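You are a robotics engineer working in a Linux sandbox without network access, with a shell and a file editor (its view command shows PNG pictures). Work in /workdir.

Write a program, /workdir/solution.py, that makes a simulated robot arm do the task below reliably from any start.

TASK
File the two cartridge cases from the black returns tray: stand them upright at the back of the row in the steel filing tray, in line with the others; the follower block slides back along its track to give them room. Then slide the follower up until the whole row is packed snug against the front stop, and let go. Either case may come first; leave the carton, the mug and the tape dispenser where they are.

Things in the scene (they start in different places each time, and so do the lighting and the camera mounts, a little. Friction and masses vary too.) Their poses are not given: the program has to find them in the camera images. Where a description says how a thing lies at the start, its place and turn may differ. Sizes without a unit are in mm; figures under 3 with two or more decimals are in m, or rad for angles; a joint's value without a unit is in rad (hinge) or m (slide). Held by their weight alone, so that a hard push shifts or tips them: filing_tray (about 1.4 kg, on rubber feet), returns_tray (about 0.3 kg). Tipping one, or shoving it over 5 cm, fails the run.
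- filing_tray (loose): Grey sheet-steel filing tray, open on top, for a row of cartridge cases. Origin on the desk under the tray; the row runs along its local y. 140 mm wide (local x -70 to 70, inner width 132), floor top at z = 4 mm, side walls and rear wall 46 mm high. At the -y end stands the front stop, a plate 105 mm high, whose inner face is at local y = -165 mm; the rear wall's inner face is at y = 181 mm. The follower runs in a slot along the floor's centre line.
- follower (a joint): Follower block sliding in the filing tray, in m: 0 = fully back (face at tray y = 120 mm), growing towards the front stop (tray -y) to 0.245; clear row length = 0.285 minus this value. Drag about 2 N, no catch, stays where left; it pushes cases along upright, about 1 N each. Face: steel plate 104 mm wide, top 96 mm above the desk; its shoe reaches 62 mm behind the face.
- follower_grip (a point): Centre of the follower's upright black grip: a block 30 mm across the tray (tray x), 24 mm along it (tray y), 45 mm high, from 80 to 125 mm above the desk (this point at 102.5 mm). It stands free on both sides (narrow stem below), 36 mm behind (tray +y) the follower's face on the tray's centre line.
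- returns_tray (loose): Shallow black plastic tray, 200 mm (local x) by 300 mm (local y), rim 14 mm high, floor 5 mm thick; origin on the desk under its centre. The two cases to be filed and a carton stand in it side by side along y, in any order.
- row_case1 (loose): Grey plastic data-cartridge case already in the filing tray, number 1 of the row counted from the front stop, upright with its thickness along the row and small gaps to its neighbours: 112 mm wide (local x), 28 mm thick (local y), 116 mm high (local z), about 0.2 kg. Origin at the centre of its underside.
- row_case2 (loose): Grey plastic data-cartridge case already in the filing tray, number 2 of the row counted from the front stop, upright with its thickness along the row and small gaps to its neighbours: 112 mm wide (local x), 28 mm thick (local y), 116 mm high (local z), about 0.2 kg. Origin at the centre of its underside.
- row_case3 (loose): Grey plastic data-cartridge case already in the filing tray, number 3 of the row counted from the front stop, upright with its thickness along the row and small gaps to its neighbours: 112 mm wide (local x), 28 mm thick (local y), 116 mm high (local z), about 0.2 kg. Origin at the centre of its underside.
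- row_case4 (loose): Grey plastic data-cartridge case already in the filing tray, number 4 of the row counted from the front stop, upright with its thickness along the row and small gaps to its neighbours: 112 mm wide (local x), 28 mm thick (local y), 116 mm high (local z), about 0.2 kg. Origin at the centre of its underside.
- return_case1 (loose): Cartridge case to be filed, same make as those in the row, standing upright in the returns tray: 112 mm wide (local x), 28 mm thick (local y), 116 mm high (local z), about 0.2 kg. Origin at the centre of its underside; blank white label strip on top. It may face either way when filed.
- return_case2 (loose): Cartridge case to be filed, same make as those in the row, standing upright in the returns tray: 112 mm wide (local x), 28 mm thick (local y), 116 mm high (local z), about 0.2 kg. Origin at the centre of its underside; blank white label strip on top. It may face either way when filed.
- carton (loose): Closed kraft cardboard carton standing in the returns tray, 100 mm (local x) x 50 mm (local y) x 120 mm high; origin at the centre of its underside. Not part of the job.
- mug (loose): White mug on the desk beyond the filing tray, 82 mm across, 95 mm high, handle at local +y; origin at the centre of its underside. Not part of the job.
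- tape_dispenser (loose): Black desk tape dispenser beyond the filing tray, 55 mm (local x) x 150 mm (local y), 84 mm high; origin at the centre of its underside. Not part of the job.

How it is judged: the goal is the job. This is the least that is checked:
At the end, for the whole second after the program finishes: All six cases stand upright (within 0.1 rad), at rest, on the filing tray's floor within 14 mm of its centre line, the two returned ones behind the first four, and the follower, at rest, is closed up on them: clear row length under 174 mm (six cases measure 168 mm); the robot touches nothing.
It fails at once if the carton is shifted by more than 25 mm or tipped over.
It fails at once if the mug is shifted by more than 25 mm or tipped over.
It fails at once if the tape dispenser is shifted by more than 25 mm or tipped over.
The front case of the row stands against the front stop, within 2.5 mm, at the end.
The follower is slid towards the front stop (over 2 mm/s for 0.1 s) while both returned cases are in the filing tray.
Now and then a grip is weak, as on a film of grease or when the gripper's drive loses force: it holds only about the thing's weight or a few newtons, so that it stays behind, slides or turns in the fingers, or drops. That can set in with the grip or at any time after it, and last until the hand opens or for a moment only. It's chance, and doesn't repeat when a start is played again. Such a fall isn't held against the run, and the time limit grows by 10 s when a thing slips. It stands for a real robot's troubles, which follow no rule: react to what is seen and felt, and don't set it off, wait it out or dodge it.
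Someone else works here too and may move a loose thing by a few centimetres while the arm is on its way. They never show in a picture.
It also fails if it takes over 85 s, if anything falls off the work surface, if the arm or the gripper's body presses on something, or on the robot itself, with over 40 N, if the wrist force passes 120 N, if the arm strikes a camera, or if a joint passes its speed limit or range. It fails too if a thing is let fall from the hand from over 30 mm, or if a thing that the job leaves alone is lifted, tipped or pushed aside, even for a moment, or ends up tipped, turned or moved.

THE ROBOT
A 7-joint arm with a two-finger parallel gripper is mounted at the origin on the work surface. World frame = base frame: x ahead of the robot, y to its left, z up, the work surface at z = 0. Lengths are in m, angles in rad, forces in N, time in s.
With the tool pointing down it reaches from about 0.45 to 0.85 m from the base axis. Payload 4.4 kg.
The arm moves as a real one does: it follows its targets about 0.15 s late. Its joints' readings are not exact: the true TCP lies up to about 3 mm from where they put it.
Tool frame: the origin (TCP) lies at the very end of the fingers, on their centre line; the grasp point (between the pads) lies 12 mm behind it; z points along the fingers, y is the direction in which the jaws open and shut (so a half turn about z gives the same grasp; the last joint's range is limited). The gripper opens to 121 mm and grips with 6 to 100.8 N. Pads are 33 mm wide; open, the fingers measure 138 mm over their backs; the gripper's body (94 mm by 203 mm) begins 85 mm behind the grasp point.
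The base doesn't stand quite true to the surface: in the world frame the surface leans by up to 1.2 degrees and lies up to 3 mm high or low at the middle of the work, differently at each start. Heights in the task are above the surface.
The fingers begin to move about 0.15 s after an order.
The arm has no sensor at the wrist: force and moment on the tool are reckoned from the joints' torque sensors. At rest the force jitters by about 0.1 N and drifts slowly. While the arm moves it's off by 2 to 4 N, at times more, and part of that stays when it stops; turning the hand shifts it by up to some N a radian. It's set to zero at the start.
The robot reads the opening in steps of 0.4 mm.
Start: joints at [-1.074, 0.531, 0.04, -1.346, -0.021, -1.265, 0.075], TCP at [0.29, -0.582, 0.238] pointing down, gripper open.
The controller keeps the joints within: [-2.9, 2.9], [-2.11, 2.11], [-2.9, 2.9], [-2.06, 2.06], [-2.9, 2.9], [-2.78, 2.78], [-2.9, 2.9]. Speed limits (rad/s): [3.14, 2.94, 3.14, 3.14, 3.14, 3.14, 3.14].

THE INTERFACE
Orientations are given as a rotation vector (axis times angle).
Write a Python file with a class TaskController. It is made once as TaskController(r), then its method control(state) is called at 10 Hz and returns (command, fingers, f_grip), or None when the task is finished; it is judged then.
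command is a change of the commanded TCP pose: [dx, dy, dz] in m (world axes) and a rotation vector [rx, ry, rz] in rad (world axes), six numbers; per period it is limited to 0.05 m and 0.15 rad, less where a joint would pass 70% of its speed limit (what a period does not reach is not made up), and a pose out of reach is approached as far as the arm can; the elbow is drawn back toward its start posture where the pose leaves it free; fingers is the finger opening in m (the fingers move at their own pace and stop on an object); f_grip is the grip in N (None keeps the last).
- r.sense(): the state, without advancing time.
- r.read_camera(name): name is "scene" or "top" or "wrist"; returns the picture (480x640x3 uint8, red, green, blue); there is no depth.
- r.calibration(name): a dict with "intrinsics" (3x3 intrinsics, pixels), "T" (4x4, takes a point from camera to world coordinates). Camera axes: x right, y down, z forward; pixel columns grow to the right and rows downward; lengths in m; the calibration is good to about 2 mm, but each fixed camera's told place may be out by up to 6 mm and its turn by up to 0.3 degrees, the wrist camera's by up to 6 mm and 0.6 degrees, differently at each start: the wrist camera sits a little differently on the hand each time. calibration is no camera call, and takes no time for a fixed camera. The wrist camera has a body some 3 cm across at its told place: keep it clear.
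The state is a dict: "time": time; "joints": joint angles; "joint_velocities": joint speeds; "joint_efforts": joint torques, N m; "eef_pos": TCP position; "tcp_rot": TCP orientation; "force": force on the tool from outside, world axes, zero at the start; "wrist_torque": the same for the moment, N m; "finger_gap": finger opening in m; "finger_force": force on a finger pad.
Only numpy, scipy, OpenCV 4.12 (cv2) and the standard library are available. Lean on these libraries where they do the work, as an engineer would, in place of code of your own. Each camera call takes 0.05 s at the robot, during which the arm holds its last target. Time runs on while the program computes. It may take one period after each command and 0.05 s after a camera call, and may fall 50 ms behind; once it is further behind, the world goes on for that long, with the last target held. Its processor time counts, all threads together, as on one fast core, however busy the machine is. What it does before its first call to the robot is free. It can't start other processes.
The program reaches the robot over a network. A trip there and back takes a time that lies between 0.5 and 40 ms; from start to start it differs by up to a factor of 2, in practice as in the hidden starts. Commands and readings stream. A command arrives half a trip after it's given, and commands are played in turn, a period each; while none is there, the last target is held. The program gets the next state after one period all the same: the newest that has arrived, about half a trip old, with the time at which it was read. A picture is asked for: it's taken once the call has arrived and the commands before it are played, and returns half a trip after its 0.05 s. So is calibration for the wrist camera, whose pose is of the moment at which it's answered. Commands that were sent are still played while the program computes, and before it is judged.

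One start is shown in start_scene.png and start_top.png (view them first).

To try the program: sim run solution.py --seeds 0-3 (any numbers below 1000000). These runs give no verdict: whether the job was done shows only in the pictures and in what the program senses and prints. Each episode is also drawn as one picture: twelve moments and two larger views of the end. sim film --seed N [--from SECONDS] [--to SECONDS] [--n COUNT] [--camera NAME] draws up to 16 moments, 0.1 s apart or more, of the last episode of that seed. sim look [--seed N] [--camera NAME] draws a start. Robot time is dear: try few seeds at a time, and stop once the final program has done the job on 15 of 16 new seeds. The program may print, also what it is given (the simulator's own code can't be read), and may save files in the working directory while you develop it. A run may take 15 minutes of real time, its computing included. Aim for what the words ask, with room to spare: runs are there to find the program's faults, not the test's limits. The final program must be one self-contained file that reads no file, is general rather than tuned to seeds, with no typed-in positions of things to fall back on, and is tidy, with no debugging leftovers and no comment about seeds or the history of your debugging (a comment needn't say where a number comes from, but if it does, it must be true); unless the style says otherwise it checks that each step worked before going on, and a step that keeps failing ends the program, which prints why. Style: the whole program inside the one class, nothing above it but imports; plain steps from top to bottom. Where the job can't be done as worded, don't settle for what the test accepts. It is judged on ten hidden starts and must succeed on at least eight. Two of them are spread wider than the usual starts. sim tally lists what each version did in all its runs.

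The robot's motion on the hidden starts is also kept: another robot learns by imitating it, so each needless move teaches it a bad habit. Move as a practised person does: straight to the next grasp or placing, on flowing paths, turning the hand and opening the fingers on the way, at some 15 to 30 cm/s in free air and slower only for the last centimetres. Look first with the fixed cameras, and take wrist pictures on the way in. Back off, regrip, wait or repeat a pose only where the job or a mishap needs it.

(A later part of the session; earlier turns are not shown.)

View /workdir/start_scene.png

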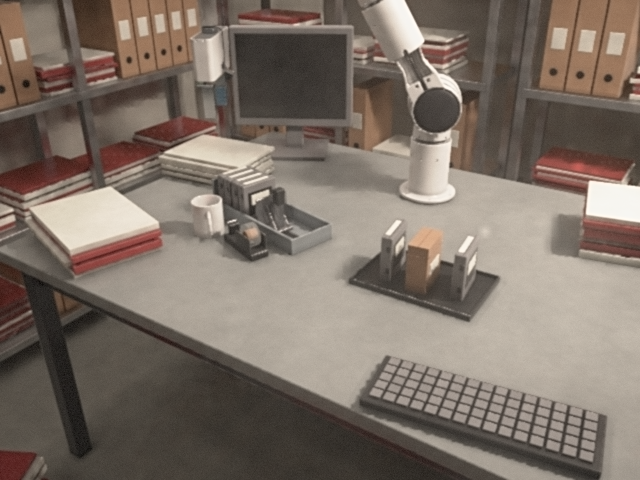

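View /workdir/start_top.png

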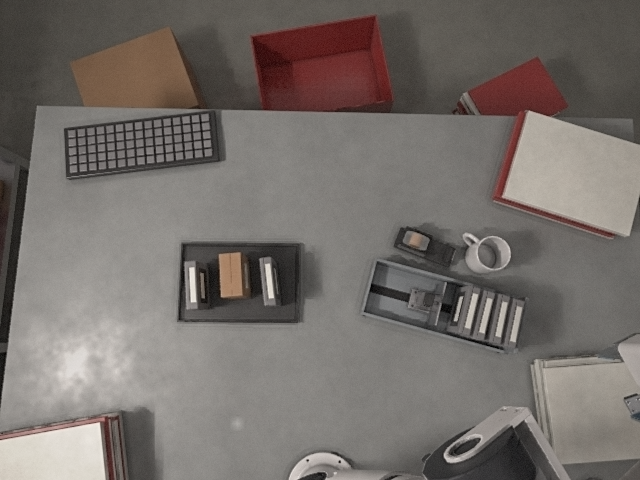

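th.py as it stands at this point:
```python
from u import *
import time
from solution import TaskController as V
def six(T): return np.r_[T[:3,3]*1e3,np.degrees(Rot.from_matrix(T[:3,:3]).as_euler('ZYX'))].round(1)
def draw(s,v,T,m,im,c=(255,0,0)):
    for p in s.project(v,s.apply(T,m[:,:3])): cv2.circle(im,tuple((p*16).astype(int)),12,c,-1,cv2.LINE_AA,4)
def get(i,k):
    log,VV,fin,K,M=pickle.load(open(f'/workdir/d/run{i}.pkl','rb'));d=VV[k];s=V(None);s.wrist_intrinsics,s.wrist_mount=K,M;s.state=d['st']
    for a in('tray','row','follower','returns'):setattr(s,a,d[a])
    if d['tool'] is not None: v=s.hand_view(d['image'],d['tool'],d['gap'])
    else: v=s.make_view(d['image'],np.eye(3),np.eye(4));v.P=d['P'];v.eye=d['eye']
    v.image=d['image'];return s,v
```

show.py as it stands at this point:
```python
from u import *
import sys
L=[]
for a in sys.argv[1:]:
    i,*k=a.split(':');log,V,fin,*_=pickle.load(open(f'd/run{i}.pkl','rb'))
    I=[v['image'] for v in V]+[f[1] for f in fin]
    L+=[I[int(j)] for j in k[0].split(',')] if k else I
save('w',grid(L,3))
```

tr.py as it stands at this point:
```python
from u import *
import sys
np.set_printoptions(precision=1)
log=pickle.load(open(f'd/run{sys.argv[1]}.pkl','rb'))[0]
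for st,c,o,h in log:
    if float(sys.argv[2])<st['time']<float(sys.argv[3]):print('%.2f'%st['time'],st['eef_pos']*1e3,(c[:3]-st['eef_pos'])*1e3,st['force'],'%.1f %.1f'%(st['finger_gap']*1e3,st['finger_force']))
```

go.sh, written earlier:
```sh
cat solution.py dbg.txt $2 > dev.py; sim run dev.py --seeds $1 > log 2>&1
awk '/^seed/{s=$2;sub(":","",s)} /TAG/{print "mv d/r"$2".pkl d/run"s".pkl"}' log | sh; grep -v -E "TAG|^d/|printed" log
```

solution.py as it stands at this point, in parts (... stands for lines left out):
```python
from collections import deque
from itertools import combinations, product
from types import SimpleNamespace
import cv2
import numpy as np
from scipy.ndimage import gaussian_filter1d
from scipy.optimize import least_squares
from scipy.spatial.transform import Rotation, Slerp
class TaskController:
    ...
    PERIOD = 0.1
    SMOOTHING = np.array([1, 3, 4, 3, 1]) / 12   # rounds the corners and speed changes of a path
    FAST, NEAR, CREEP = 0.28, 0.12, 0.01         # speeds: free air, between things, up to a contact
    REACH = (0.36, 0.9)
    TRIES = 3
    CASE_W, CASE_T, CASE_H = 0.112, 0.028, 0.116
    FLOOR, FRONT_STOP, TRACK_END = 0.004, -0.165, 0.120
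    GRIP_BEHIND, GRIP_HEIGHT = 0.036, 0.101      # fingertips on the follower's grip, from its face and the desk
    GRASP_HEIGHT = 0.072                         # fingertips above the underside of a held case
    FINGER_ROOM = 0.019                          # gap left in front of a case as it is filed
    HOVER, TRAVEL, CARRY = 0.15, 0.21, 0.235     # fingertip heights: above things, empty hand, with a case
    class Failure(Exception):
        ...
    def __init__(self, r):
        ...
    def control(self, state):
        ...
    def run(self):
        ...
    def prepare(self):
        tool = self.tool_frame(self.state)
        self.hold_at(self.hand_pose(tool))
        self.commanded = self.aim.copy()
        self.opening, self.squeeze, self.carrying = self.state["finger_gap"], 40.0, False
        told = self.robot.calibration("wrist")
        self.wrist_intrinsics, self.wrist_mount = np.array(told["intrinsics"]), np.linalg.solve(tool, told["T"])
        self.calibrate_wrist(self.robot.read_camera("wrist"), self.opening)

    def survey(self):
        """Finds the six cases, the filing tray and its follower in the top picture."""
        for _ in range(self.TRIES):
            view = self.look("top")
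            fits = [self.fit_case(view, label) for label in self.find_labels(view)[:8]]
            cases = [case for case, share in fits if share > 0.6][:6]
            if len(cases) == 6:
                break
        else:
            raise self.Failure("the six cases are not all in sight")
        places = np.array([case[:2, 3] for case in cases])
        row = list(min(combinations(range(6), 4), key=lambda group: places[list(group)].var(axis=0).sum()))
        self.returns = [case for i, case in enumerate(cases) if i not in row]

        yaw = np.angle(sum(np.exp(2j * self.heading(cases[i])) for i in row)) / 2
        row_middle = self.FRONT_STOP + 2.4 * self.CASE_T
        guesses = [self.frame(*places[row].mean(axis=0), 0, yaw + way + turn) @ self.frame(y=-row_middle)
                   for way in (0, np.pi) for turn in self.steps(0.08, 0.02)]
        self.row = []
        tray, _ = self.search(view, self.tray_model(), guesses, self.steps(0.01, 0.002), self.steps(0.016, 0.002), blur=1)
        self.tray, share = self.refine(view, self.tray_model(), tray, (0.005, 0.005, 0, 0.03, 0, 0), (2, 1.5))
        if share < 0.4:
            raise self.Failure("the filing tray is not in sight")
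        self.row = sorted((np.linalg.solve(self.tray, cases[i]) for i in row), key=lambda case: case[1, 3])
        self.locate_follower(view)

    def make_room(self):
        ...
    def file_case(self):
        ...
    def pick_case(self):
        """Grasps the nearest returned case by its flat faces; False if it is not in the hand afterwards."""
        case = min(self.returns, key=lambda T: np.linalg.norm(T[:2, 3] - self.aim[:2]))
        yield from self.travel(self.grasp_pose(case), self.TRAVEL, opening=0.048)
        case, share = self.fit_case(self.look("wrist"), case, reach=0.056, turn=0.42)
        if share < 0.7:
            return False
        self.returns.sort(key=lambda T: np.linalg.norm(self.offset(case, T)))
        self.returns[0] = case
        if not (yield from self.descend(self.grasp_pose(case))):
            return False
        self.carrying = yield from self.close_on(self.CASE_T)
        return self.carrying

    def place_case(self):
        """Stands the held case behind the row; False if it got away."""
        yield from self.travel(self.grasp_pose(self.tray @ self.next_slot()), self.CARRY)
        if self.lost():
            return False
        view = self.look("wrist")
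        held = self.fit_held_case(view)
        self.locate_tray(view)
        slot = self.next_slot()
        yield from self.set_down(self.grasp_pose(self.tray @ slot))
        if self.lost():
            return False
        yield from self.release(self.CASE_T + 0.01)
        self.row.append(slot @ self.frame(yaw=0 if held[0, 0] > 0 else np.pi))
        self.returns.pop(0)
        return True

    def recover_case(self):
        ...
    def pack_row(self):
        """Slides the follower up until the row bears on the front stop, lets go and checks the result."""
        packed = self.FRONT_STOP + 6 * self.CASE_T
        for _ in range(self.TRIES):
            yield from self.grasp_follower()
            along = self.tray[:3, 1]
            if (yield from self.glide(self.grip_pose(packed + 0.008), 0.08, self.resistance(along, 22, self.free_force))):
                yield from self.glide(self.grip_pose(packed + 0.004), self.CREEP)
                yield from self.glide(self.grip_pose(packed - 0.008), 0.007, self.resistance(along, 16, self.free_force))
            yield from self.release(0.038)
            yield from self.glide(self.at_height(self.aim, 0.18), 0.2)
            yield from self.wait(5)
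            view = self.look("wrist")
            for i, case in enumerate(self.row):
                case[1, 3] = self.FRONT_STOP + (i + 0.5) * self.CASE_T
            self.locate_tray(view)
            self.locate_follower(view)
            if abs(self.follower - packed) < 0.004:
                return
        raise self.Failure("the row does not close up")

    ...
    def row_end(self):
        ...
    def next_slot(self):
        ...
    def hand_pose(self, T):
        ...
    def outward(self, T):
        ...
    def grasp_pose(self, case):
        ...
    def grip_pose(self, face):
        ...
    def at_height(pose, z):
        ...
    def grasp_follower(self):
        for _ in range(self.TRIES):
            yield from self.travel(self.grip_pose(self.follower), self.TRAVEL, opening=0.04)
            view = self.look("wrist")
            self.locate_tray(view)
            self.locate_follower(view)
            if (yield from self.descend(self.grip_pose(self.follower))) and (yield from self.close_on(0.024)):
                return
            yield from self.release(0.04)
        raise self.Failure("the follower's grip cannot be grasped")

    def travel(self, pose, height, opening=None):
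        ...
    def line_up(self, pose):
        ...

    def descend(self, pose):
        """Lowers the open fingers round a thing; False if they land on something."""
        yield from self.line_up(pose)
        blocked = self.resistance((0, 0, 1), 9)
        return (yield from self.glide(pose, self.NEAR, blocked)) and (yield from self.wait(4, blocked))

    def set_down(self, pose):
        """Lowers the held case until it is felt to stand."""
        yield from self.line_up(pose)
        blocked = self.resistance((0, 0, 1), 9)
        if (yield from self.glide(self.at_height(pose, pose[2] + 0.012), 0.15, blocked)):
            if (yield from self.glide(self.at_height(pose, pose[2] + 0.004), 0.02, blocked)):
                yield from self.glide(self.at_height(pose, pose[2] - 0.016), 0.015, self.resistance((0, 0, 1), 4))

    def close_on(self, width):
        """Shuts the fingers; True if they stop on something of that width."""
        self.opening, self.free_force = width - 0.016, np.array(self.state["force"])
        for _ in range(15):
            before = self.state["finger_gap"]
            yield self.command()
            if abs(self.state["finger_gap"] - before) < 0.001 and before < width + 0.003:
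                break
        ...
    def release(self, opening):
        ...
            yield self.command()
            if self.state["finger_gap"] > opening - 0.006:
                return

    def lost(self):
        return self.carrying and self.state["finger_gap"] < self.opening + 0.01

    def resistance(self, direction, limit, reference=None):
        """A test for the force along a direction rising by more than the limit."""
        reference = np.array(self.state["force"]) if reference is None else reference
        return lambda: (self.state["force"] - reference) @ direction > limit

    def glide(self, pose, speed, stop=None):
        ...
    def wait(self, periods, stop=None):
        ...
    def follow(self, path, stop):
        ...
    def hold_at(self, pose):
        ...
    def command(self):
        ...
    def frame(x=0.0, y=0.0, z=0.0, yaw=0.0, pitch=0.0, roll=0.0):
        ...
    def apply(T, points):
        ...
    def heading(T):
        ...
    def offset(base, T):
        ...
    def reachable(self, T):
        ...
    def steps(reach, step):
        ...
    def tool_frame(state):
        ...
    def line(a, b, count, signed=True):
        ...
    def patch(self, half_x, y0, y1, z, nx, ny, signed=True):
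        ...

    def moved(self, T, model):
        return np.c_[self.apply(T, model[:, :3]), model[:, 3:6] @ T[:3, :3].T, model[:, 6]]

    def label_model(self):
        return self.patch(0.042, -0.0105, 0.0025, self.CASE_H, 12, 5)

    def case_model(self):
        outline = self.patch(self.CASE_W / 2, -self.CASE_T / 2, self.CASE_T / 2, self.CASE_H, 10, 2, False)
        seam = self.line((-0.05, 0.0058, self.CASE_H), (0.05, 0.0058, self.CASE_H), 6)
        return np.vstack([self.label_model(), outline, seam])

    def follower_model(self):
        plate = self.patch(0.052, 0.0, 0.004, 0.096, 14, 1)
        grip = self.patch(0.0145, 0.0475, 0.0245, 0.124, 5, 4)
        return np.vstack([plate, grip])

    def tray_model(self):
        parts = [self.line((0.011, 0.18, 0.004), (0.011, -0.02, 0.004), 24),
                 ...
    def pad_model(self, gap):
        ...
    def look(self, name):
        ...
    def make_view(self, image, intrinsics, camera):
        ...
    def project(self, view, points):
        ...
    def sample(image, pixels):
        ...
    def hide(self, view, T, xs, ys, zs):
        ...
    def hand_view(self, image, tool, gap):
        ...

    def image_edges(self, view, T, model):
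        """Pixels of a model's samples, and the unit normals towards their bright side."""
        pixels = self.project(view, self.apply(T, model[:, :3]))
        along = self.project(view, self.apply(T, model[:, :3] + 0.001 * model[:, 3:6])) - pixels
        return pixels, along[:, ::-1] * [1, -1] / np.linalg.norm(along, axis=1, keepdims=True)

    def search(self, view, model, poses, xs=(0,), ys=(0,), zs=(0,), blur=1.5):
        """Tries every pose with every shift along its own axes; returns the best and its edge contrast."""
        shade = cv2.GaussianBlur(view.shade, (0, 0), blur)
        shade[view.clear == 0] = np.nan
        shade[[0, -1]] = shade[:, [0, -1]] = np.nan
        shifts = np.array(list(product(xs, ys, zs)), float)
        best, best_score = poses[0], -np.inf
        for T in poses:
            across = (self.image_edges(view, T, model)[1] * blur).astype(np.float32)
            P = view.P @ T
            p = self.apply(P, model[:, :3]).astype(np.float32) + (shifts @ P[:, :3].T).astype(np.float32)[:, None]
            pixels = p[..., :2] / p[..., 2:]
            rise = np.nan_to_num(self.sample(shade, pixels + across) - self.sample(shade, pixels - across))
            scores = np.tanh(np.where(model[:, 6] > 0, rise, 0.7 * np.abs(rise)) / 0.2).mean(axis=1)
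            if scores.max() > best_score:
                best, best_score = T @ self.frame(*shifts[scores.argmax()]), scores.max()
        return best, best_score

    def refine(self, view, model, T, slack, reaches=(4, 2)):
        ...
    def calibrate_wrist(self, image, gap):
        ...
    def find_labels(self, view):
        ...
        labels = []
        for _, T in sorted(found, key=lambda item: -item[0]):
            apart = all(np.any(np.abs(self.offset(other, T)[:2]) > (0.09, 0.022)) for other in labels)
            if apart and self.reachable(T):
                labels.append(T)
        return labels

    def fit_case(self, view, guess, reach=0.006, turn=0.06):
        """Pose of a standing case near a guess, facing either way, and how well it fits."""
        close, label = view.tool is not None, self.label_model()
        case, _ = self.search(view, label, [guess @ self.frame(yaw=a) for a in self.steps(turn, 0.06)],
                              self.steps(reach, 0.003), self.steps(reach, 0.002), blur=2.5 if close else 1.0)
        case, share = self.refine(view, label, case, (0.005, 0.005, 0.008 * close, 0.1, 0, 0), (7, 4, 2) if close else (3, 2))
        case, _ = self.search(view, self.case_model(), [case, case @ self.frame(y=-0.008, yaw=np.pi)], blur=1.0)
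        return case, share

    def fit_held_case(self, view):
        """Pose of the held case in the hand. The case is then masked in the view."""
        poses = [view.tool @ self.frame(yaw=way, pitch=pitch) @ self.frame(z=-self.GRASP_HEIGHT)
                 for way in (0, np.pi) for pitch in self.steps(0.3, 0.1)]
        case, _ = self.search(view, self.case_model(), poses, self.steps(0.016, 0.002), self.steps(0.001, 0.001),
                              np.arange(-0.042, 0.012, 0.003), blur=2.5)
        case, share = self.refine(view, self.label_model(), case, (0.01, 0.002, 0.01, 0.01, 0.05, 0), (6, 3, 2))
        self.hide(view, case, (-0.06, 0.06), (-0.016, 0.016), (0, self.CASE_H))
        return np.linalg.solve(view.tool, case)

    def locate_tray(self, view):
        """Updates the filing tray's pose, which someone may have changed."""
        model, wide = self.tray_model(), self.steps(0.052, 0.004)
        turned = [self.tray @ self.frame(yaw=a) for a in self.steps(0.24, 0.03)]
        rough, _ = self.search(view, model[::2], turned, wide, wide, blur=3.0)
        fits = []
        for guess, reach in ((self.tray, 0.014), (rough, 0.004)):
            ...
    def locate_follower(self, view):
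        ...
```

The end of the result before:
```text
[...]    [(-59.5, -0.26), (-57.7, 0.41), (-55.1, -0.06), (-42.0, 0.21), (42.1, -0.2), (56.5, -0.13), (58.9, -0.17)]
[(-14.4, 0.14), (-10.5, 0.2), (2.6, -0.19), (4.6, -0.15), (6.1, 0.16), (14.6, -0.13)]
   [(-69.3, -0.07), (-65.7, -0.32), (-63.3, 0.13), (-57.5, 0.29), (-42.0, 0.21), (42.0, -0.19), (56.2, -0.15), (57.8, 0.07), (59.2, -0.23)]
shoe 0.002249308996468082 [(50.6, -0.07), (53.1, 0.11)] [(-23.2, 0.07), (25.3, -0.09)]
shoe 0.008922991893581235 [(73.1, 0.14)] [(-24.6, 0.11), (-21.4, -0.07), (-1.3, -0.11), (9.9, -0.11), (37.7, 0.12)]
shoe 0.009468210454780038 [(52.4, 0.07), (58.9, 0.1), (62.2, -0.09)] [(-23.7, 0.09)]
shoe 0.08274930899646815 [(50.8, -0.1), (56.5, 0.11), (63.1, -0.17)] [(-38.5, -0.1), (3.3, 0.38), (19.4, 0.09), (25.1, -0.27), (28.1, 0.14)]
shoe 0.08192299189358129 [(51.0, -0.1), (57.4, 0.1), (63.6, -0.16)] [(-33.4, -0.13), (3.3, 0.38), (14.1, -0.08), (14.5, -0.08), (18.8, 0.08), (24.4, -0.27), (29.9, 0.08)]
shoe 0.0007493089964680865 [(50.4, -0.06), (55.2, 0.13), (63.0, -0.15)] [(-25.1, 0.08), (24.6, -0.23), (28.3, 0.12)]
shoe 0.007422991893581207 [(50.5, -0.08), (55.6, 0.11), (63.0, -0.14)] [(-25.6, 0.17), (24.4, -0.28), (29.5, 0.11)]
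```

```bash
cd /workdir; cat > ed.py <<'E'
v=open('/workdir/solution.py').read()
def rep(a,b):
    global v
    assert a in v,a
    v=v.replace(a,b)
def meth(name,text):
    global v
    import re
    i=v.index('    def %s('%name);m=re.search(r'\n\n    (def |@|# ---)',v[i:]);j=i+m.start()+1 if m else len(v)
    v=v[:i]+text.lstrip('\n')+v[j:]
def done(): open('/workdir/solution.py','w').write(v)
E
python3 - <<'E'
from ed import *
rep("0.042, -0.0105, 0.0025","0.041, -0.0102, 0.0022");rep("0.0058","0.0057");rep(", 0.046)",", 0.047)")
rep("""        return np.vstack([plate, grip])""","""        shoe = self.line((0.024, 0.0625, 0.014), (-0.024, 0.0625, 0.014), 8)
        return np.vstack([plate, grip, shoe])""")
meth('fit_case','''
    def fit_case(self, view, guess, reach=0.006, turn=0.06):
        """Pose of a standing case near a guess, facing either way, and how well it fits."""
        close, label = view.tool is not None, self.label_model()
        case, _ = self.search(view, label, [guess @ self.frame(yaw=a) for a in self.steps(turn, 0.06)],
                              self.steps(reach, 0.003), self.steps(reach, 0.002), blur=3.0 if close else 1.0)
        if close:
            case, _ = self.search(view, label, [case @ self.frame(yaw=a) for a in self.steps(0.06, 0.02)],
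                                  self.steps(0.02, 0.001), self.steps(0.005, 0.0007), blur=1.5, limit=0.5)
        case, share = self.refine(view, label, case, (0.005, 0.005, 0.008 * close, 0.1, 0, 0), (4, 3, 2) if close else (3, 2))
        case, _ = self.search(view, self.case_model(), [case, case @ self.frame(y=-0.008, yaw=np.pi)], blur=1.0)
        return case, share
''')
rep("blur=1.5):","blur=1.5, limit=0.2):");rep("/ 0.2).mean","/ limit).mean")
meth('fit_held_case','''
    def fit_held_case(self, view):
        """Pose of the held case in the hand, where it may have slid. The case is then masked in the view."""
        poses = [view.tool @ self.frame(z=-self.GRASP_HEIGHT, yaw=way) for way in (0, np.pi)]
        marks = self.case_model()
        marks = marks[marks[:, 6] > 0]
        case, _ = self.search(view, marks, poses, self.steps(0.003, 0.001), self.steps(0.002, 0.0005),
                              np.arange(-0.042, 0.008, 0.002), blur=1.5)
        case, _ = self.refine(view, marks, case, (0.002, 0.002, 0.01, 0.01, 0, 0))
        self.hide(view, case, (-0.06, 0.06), (-0.016, 0.016), (0, self.CASE_H))
        return np.linalg.solve(view.tool, case)
''')
done()
E
cat > t4.py <<'E'
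from th import *
rng=np.random.default_rng(0)
for i,k in((0,3),(0,5),(1,3),(1,5)):
    s,v=get(i,k);s.GRASP_HEIGHT=.063;print(six(s.fit_held_case(v)))
for i,k in((0,2),(0,4),(1,2),(1,4),(2,2)):
    s,v=get(i,k);G=min(s.returns,key=lambda T:np.linalg.norm(s.offset(T,v.tool)));t=time.time();T,sh=s.fit_case(v,G,.056,.42);print(six(T),sh,time.time()-t)
    for n in range(20):
        U,sh=s.fit_case(v,G@s.frame(*rng.uniform(-.03,.03,2),rng.uniform(-.01,.01),rng.uniform(-.2,.2)),.056,.42)
        if np.abs(U-T)[:3,3].max()>.002:print('    ',six(U),sh)
E
OPENBLAS_NUM_THREADS=1 python3 t4.py
```

```text
[  2.3  -0.7 -63.4 179.6   0.    0. ]
[  1.5  -0.7 -68.1  -0.4   0.    0. ]
[  1.9   0.5 -64.1  -0.1   0.    0. ]
[  2.6  -0.1 -64.8  -0.1   0.    0. ]
[516.4 230.5   5.4 169.7   0.    0. ] 1.0 0.0508730411529541
     [498.9 246.3  -4.4  -9.1   0.    0. ] 0.4411764705882353
     [507.7 243.4  14.2  -9.3   0.    0. ] 0.4411764705882353
     [499.1 246.3  -4.2  -9.1   0.    0. ] 0.4411764705882353
     [507.5 243.5  13.5  -9.3   0.    0. ] 0.4411764705882353
[504.4 310.3   7.6  16.4   0.    0. ] 0.7647058823529411 0.044322967529296875
     [512.5 312.2  26.4  16.5   0.    0. ] 0.7941176470588235
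     [507.  310.6  25.7  16.5   0.    0. ] 0.7941176470588235
[ 615.2 -266.    -0.5  -41.5    0.     0. ] 1.0 0.045146942138671875
     [ 605.4 -257.2    4.5  -41.5    0.     0. ] 0.7352941176470589
     [ 605.4 -257.3    4.6  -41.5    0.     0. ] 0.7352941176470589
     [ 605.5 -257.4    5.   -41.5    0.     0. ] 0.7352941176470589
     [ 605.4 -257.2    4.3  -41.5    0.     0. ] 0.7352941176470589
     [ 605.6 -257.4    5.1  -41.5    0.     0. ] 0.7352941176470589
     [ 605.6 -257.4    5.1  -41.5    0.     0. ] 0.7352941176470589
[ 589.7 -344.7    0.8  -35.     0.     0. ] 1.0 0.045013427734375
     [ 592.3 -346.4    9.3  -34.9    0.     0. ] 0.8529411764705882
     [ 592.3 -346.4    9.2  -35.     0.     0. ] 0.8529411764705882
     [ 592.2 -346.4    9.   -35.     0.     0. ] 0.8529411764705882
     [ 580.5 -338.2    9.9  -34.9    0.     0. ] 0.7352941176470589
     [ 580.5 -338.1    9.6  -35.     0.     0. ] 0.7352941176470589
[ 596.2  228.6    2.5 -161.8    0.     0. ] 1.0 0.04602861404418945
     [ 616.1  232.1   49.2 -161.9    0.     0. ] 0.8529411764705882
     [ 615.9  232.1   48.7 -161.9    0.     0. ] 0.9411764705882353
     [592.  240.1   1.4  18.3   0.    0. ] 0.5882352941176471
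     [ 601.6  229.8   15.4 -161.8    0.     0. ] 0.7941176470588235
     [ 615.9  232.1   48.7 -161.9    0.     0. ] 0.9411764705882353
     [ 601.8  229.8   15.6 -161.7    0.     0. ] 0.7352941176470589
```

```bash
cd /workdir; python3 - <<'E'
from ed import *
rep("blur=1.5, limit=0.2):","blur=1.5):");rep("/ limit).mean","/ 0.2).mean")
meth('case_model','''
    def case_model(self):
        """A case's top: the label, the seam beside it and the outline."""
        seam = self.line((-0.05, 0.0057, self.CASE_H), (0.05, 0.0057, self.CASE_H), 8)
        outline = self.patch(self.CASE_W / 2, -self.CASE_T / 2, self.CASE_T / 2, self.CASE_H, 10, 4, False)
        return np.vstack([self.label_model(), seam, outline])
''')
meth('fit_case','''
    def fit_case(self, view, guess, reach, turn):
        """Pose of a standing case near a guess, from a wrist view, and how well it fits."""
        model = self.case_model()
        poses = [guess @ self.frame(yaw=way + a) for way in (0, np.pi) for a in self.steps(turn, 0.07)]
        case, _ = self.search(view, model, poses, self.steps(reach, 0.003), self.steps(reach, 0.002), blur=3.0)
        sight = np.linalg.solve(case, np.r_[view.eye, 1])[:3] - (0, 0, self.CASE_H)
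        poses = [case @ self.frame(*sight / sight[2] * rise, yaw=way + a)
                 for way in (0, np.pi) for a in self.steps(0.05, 0.025) for rise in self.steps(0.012, 0.006)]
        case, _ = self.search(view, model, poses, self.steps(0.016, 0.001), self.steps(0.005, 0.0006), blur=1.2)
        return self.refine(view, self.label_model(), case, (0.005, 0.005, 0.005, 0.1, 0, 0), (3, 2))

    def spot_cases(self, view):
        """Poses of the standing cases in a fixed camera's view, the clearest first."""
        cases, model, span = [], self.label_model(), self.steps(0.006, 0.002)
        for guess in self.find_labels(view)[:8]:
            case, _ = self.search(view, model, [guess @ self.frame(yaw=a) for a in self.steps(0.06, 0.06)], span, span, blur=1.0)
            case, share = self.refine(view, model, case, (0.005, 0.005, 0, 0.1, 0, 0), (2, 1.5))
            if share > 0.6:
                either_way = [case, case @ self.frame(y=-0.008, yaw=np.pi)]
                cases.append(self.search(view, self.case_model(), either_way, blur=1.0)[0])
        return cases
''')
rep("""            fits = [self.fit_case(view, label) for label in self.find_labels(view)[:8]]
            cases = [case for case, share in fits if share > 0.6][:6]
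""","""            cases = self.spot_cases(view)[:6]
""")
rep("""        marks = self.case_model()
        marks = marks[marks[:, 6] > 0]
        case, _ = self.search(view, marks,""","""        case, _ = self.search(view, self.case_model(),""")
rep("self.refine(view, marks, case, (0.002, 0.002, 0.01, 0.01, 0, 0))","self.refine(view, self.label_model(), case, (0.001, 0.002, 0.01, 0.01, 0, 0))")
rep("slot = self.next_slot()\n        yield from self.set_down(self.grasp_pose(self.tray @ slot))","""slot = self.next_slot()
        slid = max(0, -held[2, 3] - self.GRASP_HEIGHT)
        yield from self.set_down(self.grasp_pose(self.tray @ slot @ self.frame(z=slid if slid > 0.006 else 0)))""")
meth('set_down','''
    def set_down(self, pose):
        """Lowers the held case until it is felt to stand; False if it meets something sooner, or nothing."""
        yield from self.line_up(pose)
        blocked = self.resistance(self.UP, 6)
        for above, speed in ((0.008, 0.16), (0.001, 0.018)):
            if not (yield from self.glide(self.at_height(pose, pose[2] + above), speed, blocked)):
                return self.state["eef_pos"][2] < pose[2] + 0.02
            self.squeeze = self.LIGHT
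        return not (yield from self.glide(self.at_height(pose, pose[2] - 0.025), self.CREEP, self.resistance(self.UP, 3)))
''')
meth('close_on','''
    def close_on(self, width, force):
        """Shuts the fingers; True if they stop on something of that width."""
        self.opening, self.squeeze = width - 0.016, force
        for _ in range(15):
            yield self.command()
            if self.state["finger_force"] > force / 2 and self.state["finger_gap"] < width + 0.002:
                break
        return abs(self.state["finger_gap"] - width) < 0.003
''')
rep("self.close_on(self.CASE_T)","self.close_on(self.CASE_T, self.FIRM)");rep("self.close_on(0.024)","self.close_on(0.024, self.LIGHT)")
rep('"], 40.0, False','"], self.FIRM, False')
rep("    REACH = (","    FIRM, LIGHT = 40.0, 10.0                     # grips: for carrying, and one that gives way in a contact\n    UP = (0, 0, 1)\n    REACH = (")
rep("""            if (yield from self.glide(self.grip_pose(packed + 0.008), 0.08, self.resistance(along, 22, self.free_force))):
                yield from self.glide(self.grip_pose(packed + 0.004), self.CREEP)
                yield from self.glide(self.grip_pose(packed - 0.008), 0.007, self.resistance(along, 16, self.free_force))
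""","""            jammed = self.resistance(along, 18)
            if ((yield from self.glide(self.grip_pose(min(packed + 0.008, self.follower)), 0.1, jammed))
                    and (yield from self.glide(self.grip_pose(packed + 0.001), 0.014, jammed))):
                yield from self.glide(self.grip_pose(packed - 0.012), 0.008, self.resistance(along, 3.5))
""")
rep("limit, reference=None)","limit)");rep(" if reference is None else reference","")
done()
E
sed -i 's/if v.tool is not None and k.get(.reach.,0)>.03:s.say/s.say/; s/st\[.finger_force.\]<20 and s.log\[-2\]\[0\]\[.finger_force.\]>=20/st["finger_force"]<.6*s.squeeze<=s.log[-2][0]["finger_force"]/' dbg.txt
OPENBLAS_NUM_THREADS=1 python3 t4.py && sh go.sh 2-5
```

```text
[  1.5  -0.6 -67.  179.9   0.    0. ]
[  2.1  -0.8 -65.3  -0.3   0.    0. ]
[  1.8   0.5 -64.6  -0.1   0.    0. ]
[  2.7  -0.1 -64.4  -0.1   0.    0. ]
[516.4 230.5   5.4 169.7   0.    0. ] 1.0 0.1728973388671875
[504.5 310.3   7.8  16.5   0.    0. ] 0.7647058823529411 0.1885216236114502
[ 615.2 -265.9   -0.8  -41.6    0.     0. ] 1.0 0.19107413291931152
     [ 588.6 -345.4    0.3  -34.8    0.     0. ] 1.0
[ 589.8 -344.7    0.8  -34.9    0.     0. ] 1.0 0.17564678192138672
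[ 596.2  228.6    2.7 -161.8    0.     0. ] 1.0 0.17752790451049805
seed 2: ran (30.99 s, 1.03 s of it while the program computed)
  peaks (forces smoothed over 0.04 s; joint_speed as a share of its limit): {'wrist_N': 21.37, 'joint_speed': 0.15}
    0.0   fol 10.1 0.64 rowend -29.9
    2.8 tray [ 547.  -138.5   -2.7  -12.2   -0.4    0.5] [0.64, 0.72]
    2.8   fol 8.1 0.58 rowend -29.9
    5.4   release at [ -0.97 119.35 101.69] [-8.42 -0.31 11.18]
    7.4 case [ 596.3  228.6    2.9 -161.8    0.     0. ] 1.0 moved [-8.12 -3.51 -1.13]
    11.7 held [   0.1    0.2  -70.8 -179.9    0.     0. ] 0.87
    11.7 tray [ 546.9 -138.2   -1.7  -12.2   -0.3    0.1] [0.82, 0.82]
    14.1   down dz -3.9 [0.91 0.69 2.01] True
    14.1   release at [ 0.35  2.73 72.08] [0.91 0.69 2.01]
    16.8 case [573.4 287.    3.4  14.8   0.    0. ] 1.0 moved [-8.79 -3.57 -0.57]
    21.3 held [ -0.2   0.3 -72.1   0.4   0.    0. ] 0.9
    21.3 tray [ 546.1 -138.1   -3.2  -12.3    0.1    1.1] [0.51, 0.51]
    23.5   down dz -2.8 [-0.23  0.86  7.84] True
    23.5   release at [ 0.48 49.76 73.2 ] [-0.23  0.86  7.84]
    24.9 tray [ 546.4 -136.2   -4.7  -12.4    0.2    2.1] [0.57, 0.57]
    24.9   fol 85.6 0.51 rowend 64.1
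    28.2   release at [  1.43  42.   102.57] [ 0.22  9.77 18.68]
    29.4 tray [ 546.7 -137.7   -2.1  -12.1    0.3    0.1] [0.81, 0.81]
    29.4   fol 4.0 0.35 rowend 3.0
    Done: six cases are packed against the front stop.
seed 3: ran (33.43 s, 1.02 s of it while the program computed)
  peaks (forces smoothed over 0.04 s; joint_speed as a share of its limit): {'wrist_N': 19.66, 'joint_speed': 0.17}
    0.0   fol -13.7 0.57 rowend -31.7
    3.5 tray [507.  106.   -3.8   1.3   0.    0.1] [0.66, 0.65]
    3.5   fol -15.2 0.54 rowend -31.7
    6.3   release at [ -2.04 117.74 101.62] [-11.6   -2.78  14.18]
    8.9 case [ 470.2 -194.3   -8.4   -6.4    0.     0. ] 1.0 moved [ -3.15   4.42 -12.45]
    13.2 held [  0.2  -0.3 -72.1  -0.2   0.    0. ] 0.88
    13.2 tray [507.  106.7  -3.6   1.3  -0.6   0.1] [0.67, 0.67]
    15.7   down dz -5.6 [-3.57 -0.13 15.62] True
    15.7   release at [ 0.34  0.91 70.4 ] [-3.57 -0.13 15.62]
    18.7 case [ 424.8 -366.5   -8.9  -22.2    0.     0. ] 1.0 moved [ -2.45   3.76 -12.87]
    23.8 held [  0.8  -0.5 -68.7  -0.3   0.    0. ] 1.0
    23.8 tray [505.2 103.9  -7.6   1.1  -0.2  -0. ] [0.54, 0.54]
    25.8   down dz -0.6 [-3.64  0.72 16.84] True
    25.8   release at [ 0.16 48.02 75.39] [-3.64  0.72 16.84]
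    27.2 tray [504.  103.9  -8.6   1.1  -0.2   0.3] [0.52, 0.52]
    27.2   fol 84.8 0.57 rowend 62.3
    30.5   release at [  1.7   43.04 101.56] [2.22 9.13 4.08]
    31.8 tray [505.7 105.3  -6.8   1.3  -0.   -0.6] [0.61, 0.61]
    31.8   fol 4.5 0.3 rowend 3.0
    Done: six cases are packed against the front stop.
seed 4: ran (31.25 s, 1.02 s of it while the program computed)
  peaks (forces smoothed over 0.04 s; joint_speed as a share of its limit): {'wrist_N': 19.68, 'joint_speed': 0.16}
    0.0   fol 27.9 0.53 rowend -29.1
    3.0 tray [ 586.4 -123.1    1.1  -12.7   -0.2   -0.7] [0.71, 0.7]
    3.0   fol 28.9 0.42 rowend -29.1
    5.5   release at [ -0.94 120.04 101.59] [-3.08 -1.03  9.68]
    7.7 case [439.2 258.7   3.3  17.5   0.    0. ] 1.0 moved [ 1.07 -1.16 -0.69]
    12.2 held [  0.7   0.  -73.5   0.1   0.    0. ] 1.0
    12.2 tray [ 587.2 -121.1    1.5  -12.6   -0.2   -1. ] [0.77, 0.77]
    14.4   down dz -1.3 [ 2.44  2.12 13.03] True
    14.4   release at [ 0.37  3.51 74.7 ] [ 2.44  2.12 13.03]
    17.3 case [446.5 348.8   4.9   2.7   0.    0. ] 1.0 moved [ 1.42 -1.19  0.93]
    21.9 held [  0.4  -0.2 -71.2   0.1   0.    0. ] 0.88
    21.9 tray [ 587.  -121.3    0.6  -12.7   -0.3   -0.5] [0.7, 0.7]
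    23.9   down dz 1.2 [-0.76  0.47 18.13] True
    23.9   release at [ 0.63 50.67 77.21] [-0.76  0.47 18.13]
    25.3 tray [ 586.3 -123.     1.7  -12.6    0.2   -0.5] [0.69, 0.69]
    25.3   fol 84.9 0.49 rowend 64.9
    28.4   release at [  0.9   43.11 101.19] [9.03 9.62 1.05]
    29.6 tray [ 587.4 -120.     3.7  -12.7    0.3   -0.7] [0.81, 0.81]
    29.6   fol 4.0 0.16 rowend 3.0
    Done: six cases are packed against the front stop.
seed 5: ran (41.85 s, 1.37 s of it while the program computed)
  peaks (forces smoothed over 0.04 s; joint_speed as a share of its limit): {'wrist_N': 23.24, 'joint_speed': 0.18}
    0.0   fol 9.0 0.36 rowend -32.5
    4.2 tray [536.1 289.2  -0.5  -7.   -0.6  -0.7] [0.64, 0.64]
    4.2   fol 7.5 0.47 rowend -32.5
    6.7   release at [ -1.3  119.42 103.55] [-9.32 -5.61 20.87]
    9.4 case [628.7 -36.5  -2.3 -13.8   0.    0. ] 1.0 moved [ 0.41 -0.34 -6.28]
    13.7 held [ -0.3  -0.4 -72.9  -0.1   0.    0. ] 0.87
    13.7 tray [537.2 290.9  -0.7  -6.6  -1.   -0.6] [0.63, 0.63]
    15.6   down dz 1.9 [-1.68 -2.69  3.8 ] True
    15.6   release at [ 0.3   0.49 77.89] [-1.68 -2.69  3.8 ]
    18.6 case [ 608.5 -216.2   -3.6   -4.5    0.     0. ] 1.0 moved [ 1.56 -1.43 -7.62]
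    23.6 held [  0.3  -0.4 -70.5   0.1   0.    0. ] 0.93
    23.6 tray [536.7 289.5  -1.9  -6.8  -1.1  -0.4] [0.56, 0.56]
    25.3   down dz 5.3 [ 0.57 -3.86  5.27] True
    25.3   release at [ 0.94 47.57 81.28] [ 0.57 -3.86  5.27]
    26.7 tray [534.4 289.1  -3.1  -6.9   0.1   1.5] [0.57, 0.57]
    26.7   fol 88.5 0.67 rowend 61.5
    30.1   release at [  1.06  44.27 102.3 ] [2.29 6.07 6.24]
    31.3 tray [535.7 289.2   2.   -6.9   0.1  -0.4] [0.71, 0.71]
    31.3   fol 7.0 0.26 rowend 3.0
    32.1 tray [535.5 289.    1.4  -6.9   0.1  -0.4] [0.71, 0.71]
    32.1   fol 7.0 0.29 rowend 3.0
    34.6   release at [  0.16  40.55 101.74] [2.55 1.56 6.5 ]
    35.8 tray [535.5 289.2   1.9  -7.    0.2  -0.4] [0.73, 0.73]
    35.8   fol 7.0 0.28 rowend 3.0
    36.7 tray [535.4 289.1   1.3  -6.9   0.3  -0.4] [0.68, 0.68]
    36.7   fol 7.0 0.28 rowend 3.0
    39.0   release at [  0.15  40.69 101.72] [ 0.87 -0.43  7.14]
    40.2 tray [535.7 289.1   1.8  -7.    0.1  -0.4] [0.69, 0.69]
    40.2   fol 7.0 0.27 rowend 3.0
    Stopped: the row does not close up
seed 2 drawn, picture: /workdir/pics/film_26_2.png
seed 3 drawn, picture: /workdir/pics/film_26_3.png
seed 4 drawn, picture: /workdir/pics/film_26_4.png
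seed 5 drawn, picture: /workdir/pics/film_26_5.png
4 run
```

```bash
cd /workdir; python3 show.py 5:5,6,7,11 4:7 3:5,6,7 2:7; python3 tr.py 5 5.3 7;echo; python3 tr.py 5 28 30.5;echo; python3 tr.py 5 33.3 35; echo; python3 tr.py 4 27.3 28.8; echo; python3 tr.py 3 29.3 31
```

View /workdir/pics/w.png

```text
5.34 [540.3 333.3 103.6] [ 0.2  0.4 -3.7] [-0.1 -2.3  1.3] 40.0 0.0
5.44 [540.3 333.4 101.2] [ 0.2  0.3 -1.3] [ 0.1 -2.3  1.3] 40.0 0.0
5.54 [539.9 333.1 100.4] [ 0.6  0.6 -0.4] [ 0.4 -2.9  1.2] 38.8 0.0
5.64 [540.  333.4 100.5] [ 0.5  0.3 -0.5] [ 0.2 -0.4  0.7] 25.9 0.7
5.74 [540.  333.6 100.4] [ 0.7  1.3 -0.5] [-0.9 -3.6  1.1] 24.3 9.9
5.84 [540.1 333.5 100.4] [ 1.2  6.4 -0.5] [-2.1 -4.3  1.9] 24.3 9.9
5.94 [540.1 333.7 100.4] [ 2.4 16.1 -0.6] [-3.1 -5.4  2.2] 24.3 10.0
6.04 [540.4 336.5 100.5] [ 3.8 27.  -0.9] [-4.  -6.2  2.4] 24.3 10.0
6.14 [541.2 343.5 100.6] [ 4.8 34.8 -1.2] [-5.9 -6.9  4.6] 24.3 10.0
6.24 [542.5 354.8 100.8] [ 5.2 37.2 -1.5] [-7.6 -6.5  8.2] 24.3 10.0
6.34 [544.  369.1 101. ] [ 4.9 32.8 -1.9] [-9.  -5.6 13.1] 24.3 9.9
6.44 [545.6 384.  101.2] [ 3.9 22.9 -2.1] [-9.8 -3.7 17.1] 24.3 9.9
6.54 [547.1 396.7 101.4] [ 2.6 11.4 -2.3] [-9.  -4.  20.3] 24.3 9.9
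6.64 [548.  405.3 101.5] [ 1.7  2.9 -2.5] [-9.8 -4.8 21.1] 24.3 10.0
6.74 [548.5 409.3 101.6] [ 1.2 -1.1 -2.5] [-9.3 -5.6 20.9] 24.3 10.0
6.84 [548.6 410.2 101.6] [ 1.1 -2.1 -2.6] [-9.1 -6.1 19.6] 24.3 10.0
6.94 [549.  410.1 101.4] [ 0.7 -2.  -2.3] [ 0.5 -3.3 -0.8] 25.5 0.0

28.07 [549.3 409.9 101.9] [-0.1  0.1 -0.9] [-1.5 -3.4  0.9] 38.8 0.0
28.17 [549.4 410.  101.9] [-0.1 -0.  -0.9] [-1.4 -3.5  0.7] 25.9 0.0
28.27 [549.4 410.2 102. ] [-0.2 -0.9 -0.9] [-0.6 -2.6  0.9] 23.9 10.0
28.37 [549.4 410.2 102. ] [-0.6 -4.1 -1. ] [-0.8 -2.4  2.6] 23.9 10.0
28.47 [549.4 410.1 101.9] [ -1.4 -10.5  -1.1] [-1.5 -1.5  6.2] 23.9 10.0
28.57 [549.3 409.4 101.9] [ -2.3 -18.6  -1.3] [-0.4 -0.1  9.2] 23.9 10.0
28.67 [548.8 405.5 101.8] [ -3.1 -24.3  -1.5] [-0.   0.9  8.9] 23.9 10.0
28.77 [548.  398.4 101.6] [ -3.4 -26.8  -1.6] [0.5 0.8 8.2] 23.9 10.0
28.87 [547.1 389.3 101.5] [ -3.6 -27.4  -1.6] [ 0.8 -0.4  7.8] 23.9 10.0
28.97 [546.1 380.  101.3] [ -3.8 -27.6  -1.7] [0.5 0.9 6.8] 23.9 10.0
29.07 [545.  370.4 101.1] [ -3.8 -27.   -1.8] [ 1.5 -0.   6.7] 23.9 10.0
29.17 [544.  361.  100.9] [ -3.6 -24.5  -1.8] [1.3 0.7 7.3] 23.9 10.0
29.27 [543.  351.7 100.7] [ -3.1 -19.3  -1.7] [2.3 2.4 7.1] 23.9 10.0
29.37 [542.2 343.9 100.6] [ -2.5 -13.6  -1.6] [1.2 1.9 6.7] 23.9 10.0
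29.47 [541.5 338.2 100.5] [-2.1 -9.2 -1.5] [1.7 2.  6. ] 23.9 10.0
29.57 [541.2 334.8 100.4] [-1.9 -7.1 -1.5] [1.3 1.9 7.1] 23.9 10.0
29.67 [541.  333.2 100.4] [-1.8 -6.7 -1.5] [1.3 2.8 7.4] 23.9 10.1
29.77 [540.9 332.  100.4] [-1.8 -6.5 -1.5] [1.  2.6 7.6] 23.9 10.1
29.87 [540.7 330.7 100.4] [-1.8 -6.  -1.5] [0.9 2.5 8. ] 23.9 10.1
29.97 [540.7 330.3 100.3] [-1.8 -6.4 -1.5] [1.6 4.4 6.8] 24.3 10.1
30.07 [540.7 330.3 100.3] [ 0.  0. -0.] [2.3 6.1 6.2] 24.3 10.1
30.17 [540.7 330.3 100.3] [-0. -0. -0.] [2.8 6.8 4.2] 24.3 10.1
30.27 [540.3 330.1 100.4] [ 0.4  0.2 -0.1] [-2.4 -2.4  1.3] 25.5 0.0
30.37 [539.5 329.3 100. ] [1.2 0.9 2. ] [-1.7 -1.9  0.6] 35.7 0.0
30.47 [540.  329.6 100.1] [0.6 0.7 8.5] [-1.5 -2.1  0.8] 37.6 0.0

33.40 [541.  332.2 103. ] [-0.   0.1 -0.9] [ 0.9 -2.9  0.9] 38.8 0.0
33.50 [541.1 332.1 103. ] [-0.1  0.2 -0.9] [-0.1 -5.4  2.7] 25.9 0.9
33.60 [541.1 332.1 103. ] [-0.1  0.2 -0.9] [ 0.9 -3.5  2.6] 24.3 9.9
33.70 [541.1 332.1 102.9] [-0.1  0.1 -0.9] [ 0.7 -3.6  2.3] 24.3 9.9
33.80 [541.1 332.  102.9] [-0.2 -0.3 -0.8] [ 0.6 -3.8  3.4] 24.3 9.9
33.90 [541.1 332.1 103. ] [-0.3 -1.3 -0.9] [ 0.7 -3.6  4. ] 24.3 9.9
34.00 [541.1 332.1 102.9] [-0.5 -2.4 -0.8] [ 0.2 -3.2  6.4] 24.3 9.9
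34.10 [541.1 332.1 102.9] [-0.6 -3.4 -0.8] [-0.3 -2.  11.1] 24.3 9.9
34.20 [541.1 332.1 102.9] [-0.7 -4.2 -0.8] [ 1.1 -1.   9.7] 24.3 9.9
34.30 [541.  331.8 102.9] [-0.7 -4.7 -0.7] [ 1.9 -0.6  8.4] 24.3 9.9
34.40 [541.  330.9 102.9] [-0.7 -4.6 -0.8] [ 2.1 -0.4  7.8] 24.3 9.9
34.50 [540.9 330.1 102.8] [-0.7 -4.5 -0.7] [ 2.1 -0.3  7.4] 24.3 9.9
34.60 [540.8 329.9 102.8] [0. 0. 0.] [2.5 1.6 6.5] 24.3 9.9
34.70 [540.8 329.8 102.9] [ 0.   0.1 -0. ] [3.  2.2 4.3] 24.3 9.9
34.80 [540.5 329.7 102.9] [ 0.3  0.2 -0. ] [ 1.6 -2.1  0. ] 25.5 0.0
34.90 [539.6 329.  102.5] [1.2 0.9 2. ] [ 1.3 -2.   0.1] 35.7 0.0

27.32 [611.2 -15.3 102. ] [ -5.9 -25.   -0.1] [3.8 4.4 7.7] 23.9 10.0
27.42 [609.5 -23.1 102.1] [ -6.3 -26.1  -0.1] [4.6 7.3 7.2] 23.9 10.0
27.52 [607.6 -31.8 102.1] [ -6.4 -26.5  -0.1] [4.2 4.  6.8] 23.9 10.0
27.62 [605.7 -40.6 102.2] [ -6.4 -26.   -0. ] [4.3 4.2 5.7] 23.9 10.0
27.72 [603.8 -49.5 102.3] [ -6.  -23.6  -0. ] [5.4 3.6 5.5] 23.9 10.0
27.82 [601.9 -58.4 102.3] [ -4.9 -18.6  -0. ] [5.2 3.5 4.9] 23.9 10.0
27.92 [600.1 -66.7 102.4] [ -3.6 -12.2  -0.1] [6.  5.2 3.6] 23.9 10.0
28.02 [598.7 -73.  102.4] [-2.5 -7.4 -0.1] [7.1 3.3 2.6] 23.9 10.0
28.12 [597.9 -76.8 102.4] [-2.  -4.9 -0.1] [7.2 3.6 1. ] 23.9 10.0
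28.22 [597.5 -78.7 102.4] [-1.8 -4.1 -0.1] [7.8 4.  0.3] 23.9 10.0
28.32 [597.2 -80.2 102.4] [-1.7 -3.6 -0.1] [8.2 3.5 0.8] 23.9 10.0
28.42 [597.2 -80.2 102.5] [0. 0. 0.] [9.  9.6 1. ] 23.9 10.0
28.52 [596.9 -80.7 102.4] [0.2 0.4 0. ] [7.7 8.8 1.7] 23.9 10.0
28.62 [596.8 -81.  102.5] [0.3 0.7 0. ] [4.2 0.2 0.4] 24.7 0.3
28.72 [595.9 -82.3 102.6] [1.3 2.1 1.5] [ 4.1 -0.7 -0. ] 34.9 0.0

29.31 [501.9 213.5  93.5] [  0.1 -26.3  -0.7] [-3.2  3.7  7.9] 23.9 10.0
29.41 [502.3 205.   93.5] [ -0.  -27.   -0.7] [-1.7  3.3  7.8] 23.9 10.0
29.51 [502.7 196.   93.4] [ -0.2 -27.2  -0.7] [-0.7  3.9  6.1] 23.9 10.0
29.61 [503.  186.7  93.4] [ -0.4 -26.5  -0.7] [-0.1  4.3  5.8] 23.9 10.0
29.71 [503.4 177.7  93.3] [ -0.7 -24.1  -0.7] [0.9 4.5 5.7] 23.9 10.0
29.81 [503.7 168.7  93.3] [ -0.9 -19.1  -0.7] [0.2 4.5 5. ] 23.9 10.0
29.91 [504.  161.   93.3] [ -1.2 -13.4  -0.7] [1.  4.7 5.2] 23.9 10.0
30.01 [504.2 155.2  93.2] [-1.4 -9.  -0.6] [1.9 5.3 4.6] 23.9 10.0
30.11 [504.4 151.1  93.2] [-1.5 -6.3 -0.6] [2.7 4.7 4.3] 23.9 10.0
30.21 [504.5 148.9  93.2] [-1.6 -5.2 -0.6] [2.5 5.5 4.5] 23.9 10.0
30.31 [504.5 147.7  93.2] [-1.6 -5.1 -0.6] [2.6 5.6 4.3] 23.9 10.0
30.41 [504.6 146.4  93.2] [-1.6 -4.6 -0.6] [2.8 5.6 3.9] 23.9 10.0
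30.51 [504.5 146.4  93.2] [0. 0. 0.] [2.2 9.1 4.1] 23.9 10.0
30.61 [504.6 146.4  93.1] [-0.  0.  0.] [ 2.4 10.3  3.7] 23.9 10.0
30.71 [504.4 146.3  93.2] [ 0.1  0.1 -0. ] [-0.1  1.4 -0. ] 24.7 0.0
30.81 [503.2 144.8  92.9] [1.4 1.6 1.7] [-1.   0.6 -0.7] 34.9 0.0
30.91 [503.8 144.9  93. ] [0.7 1.5 7.4] [-1.2  0.4 -0.4] 37.6 0.0
```

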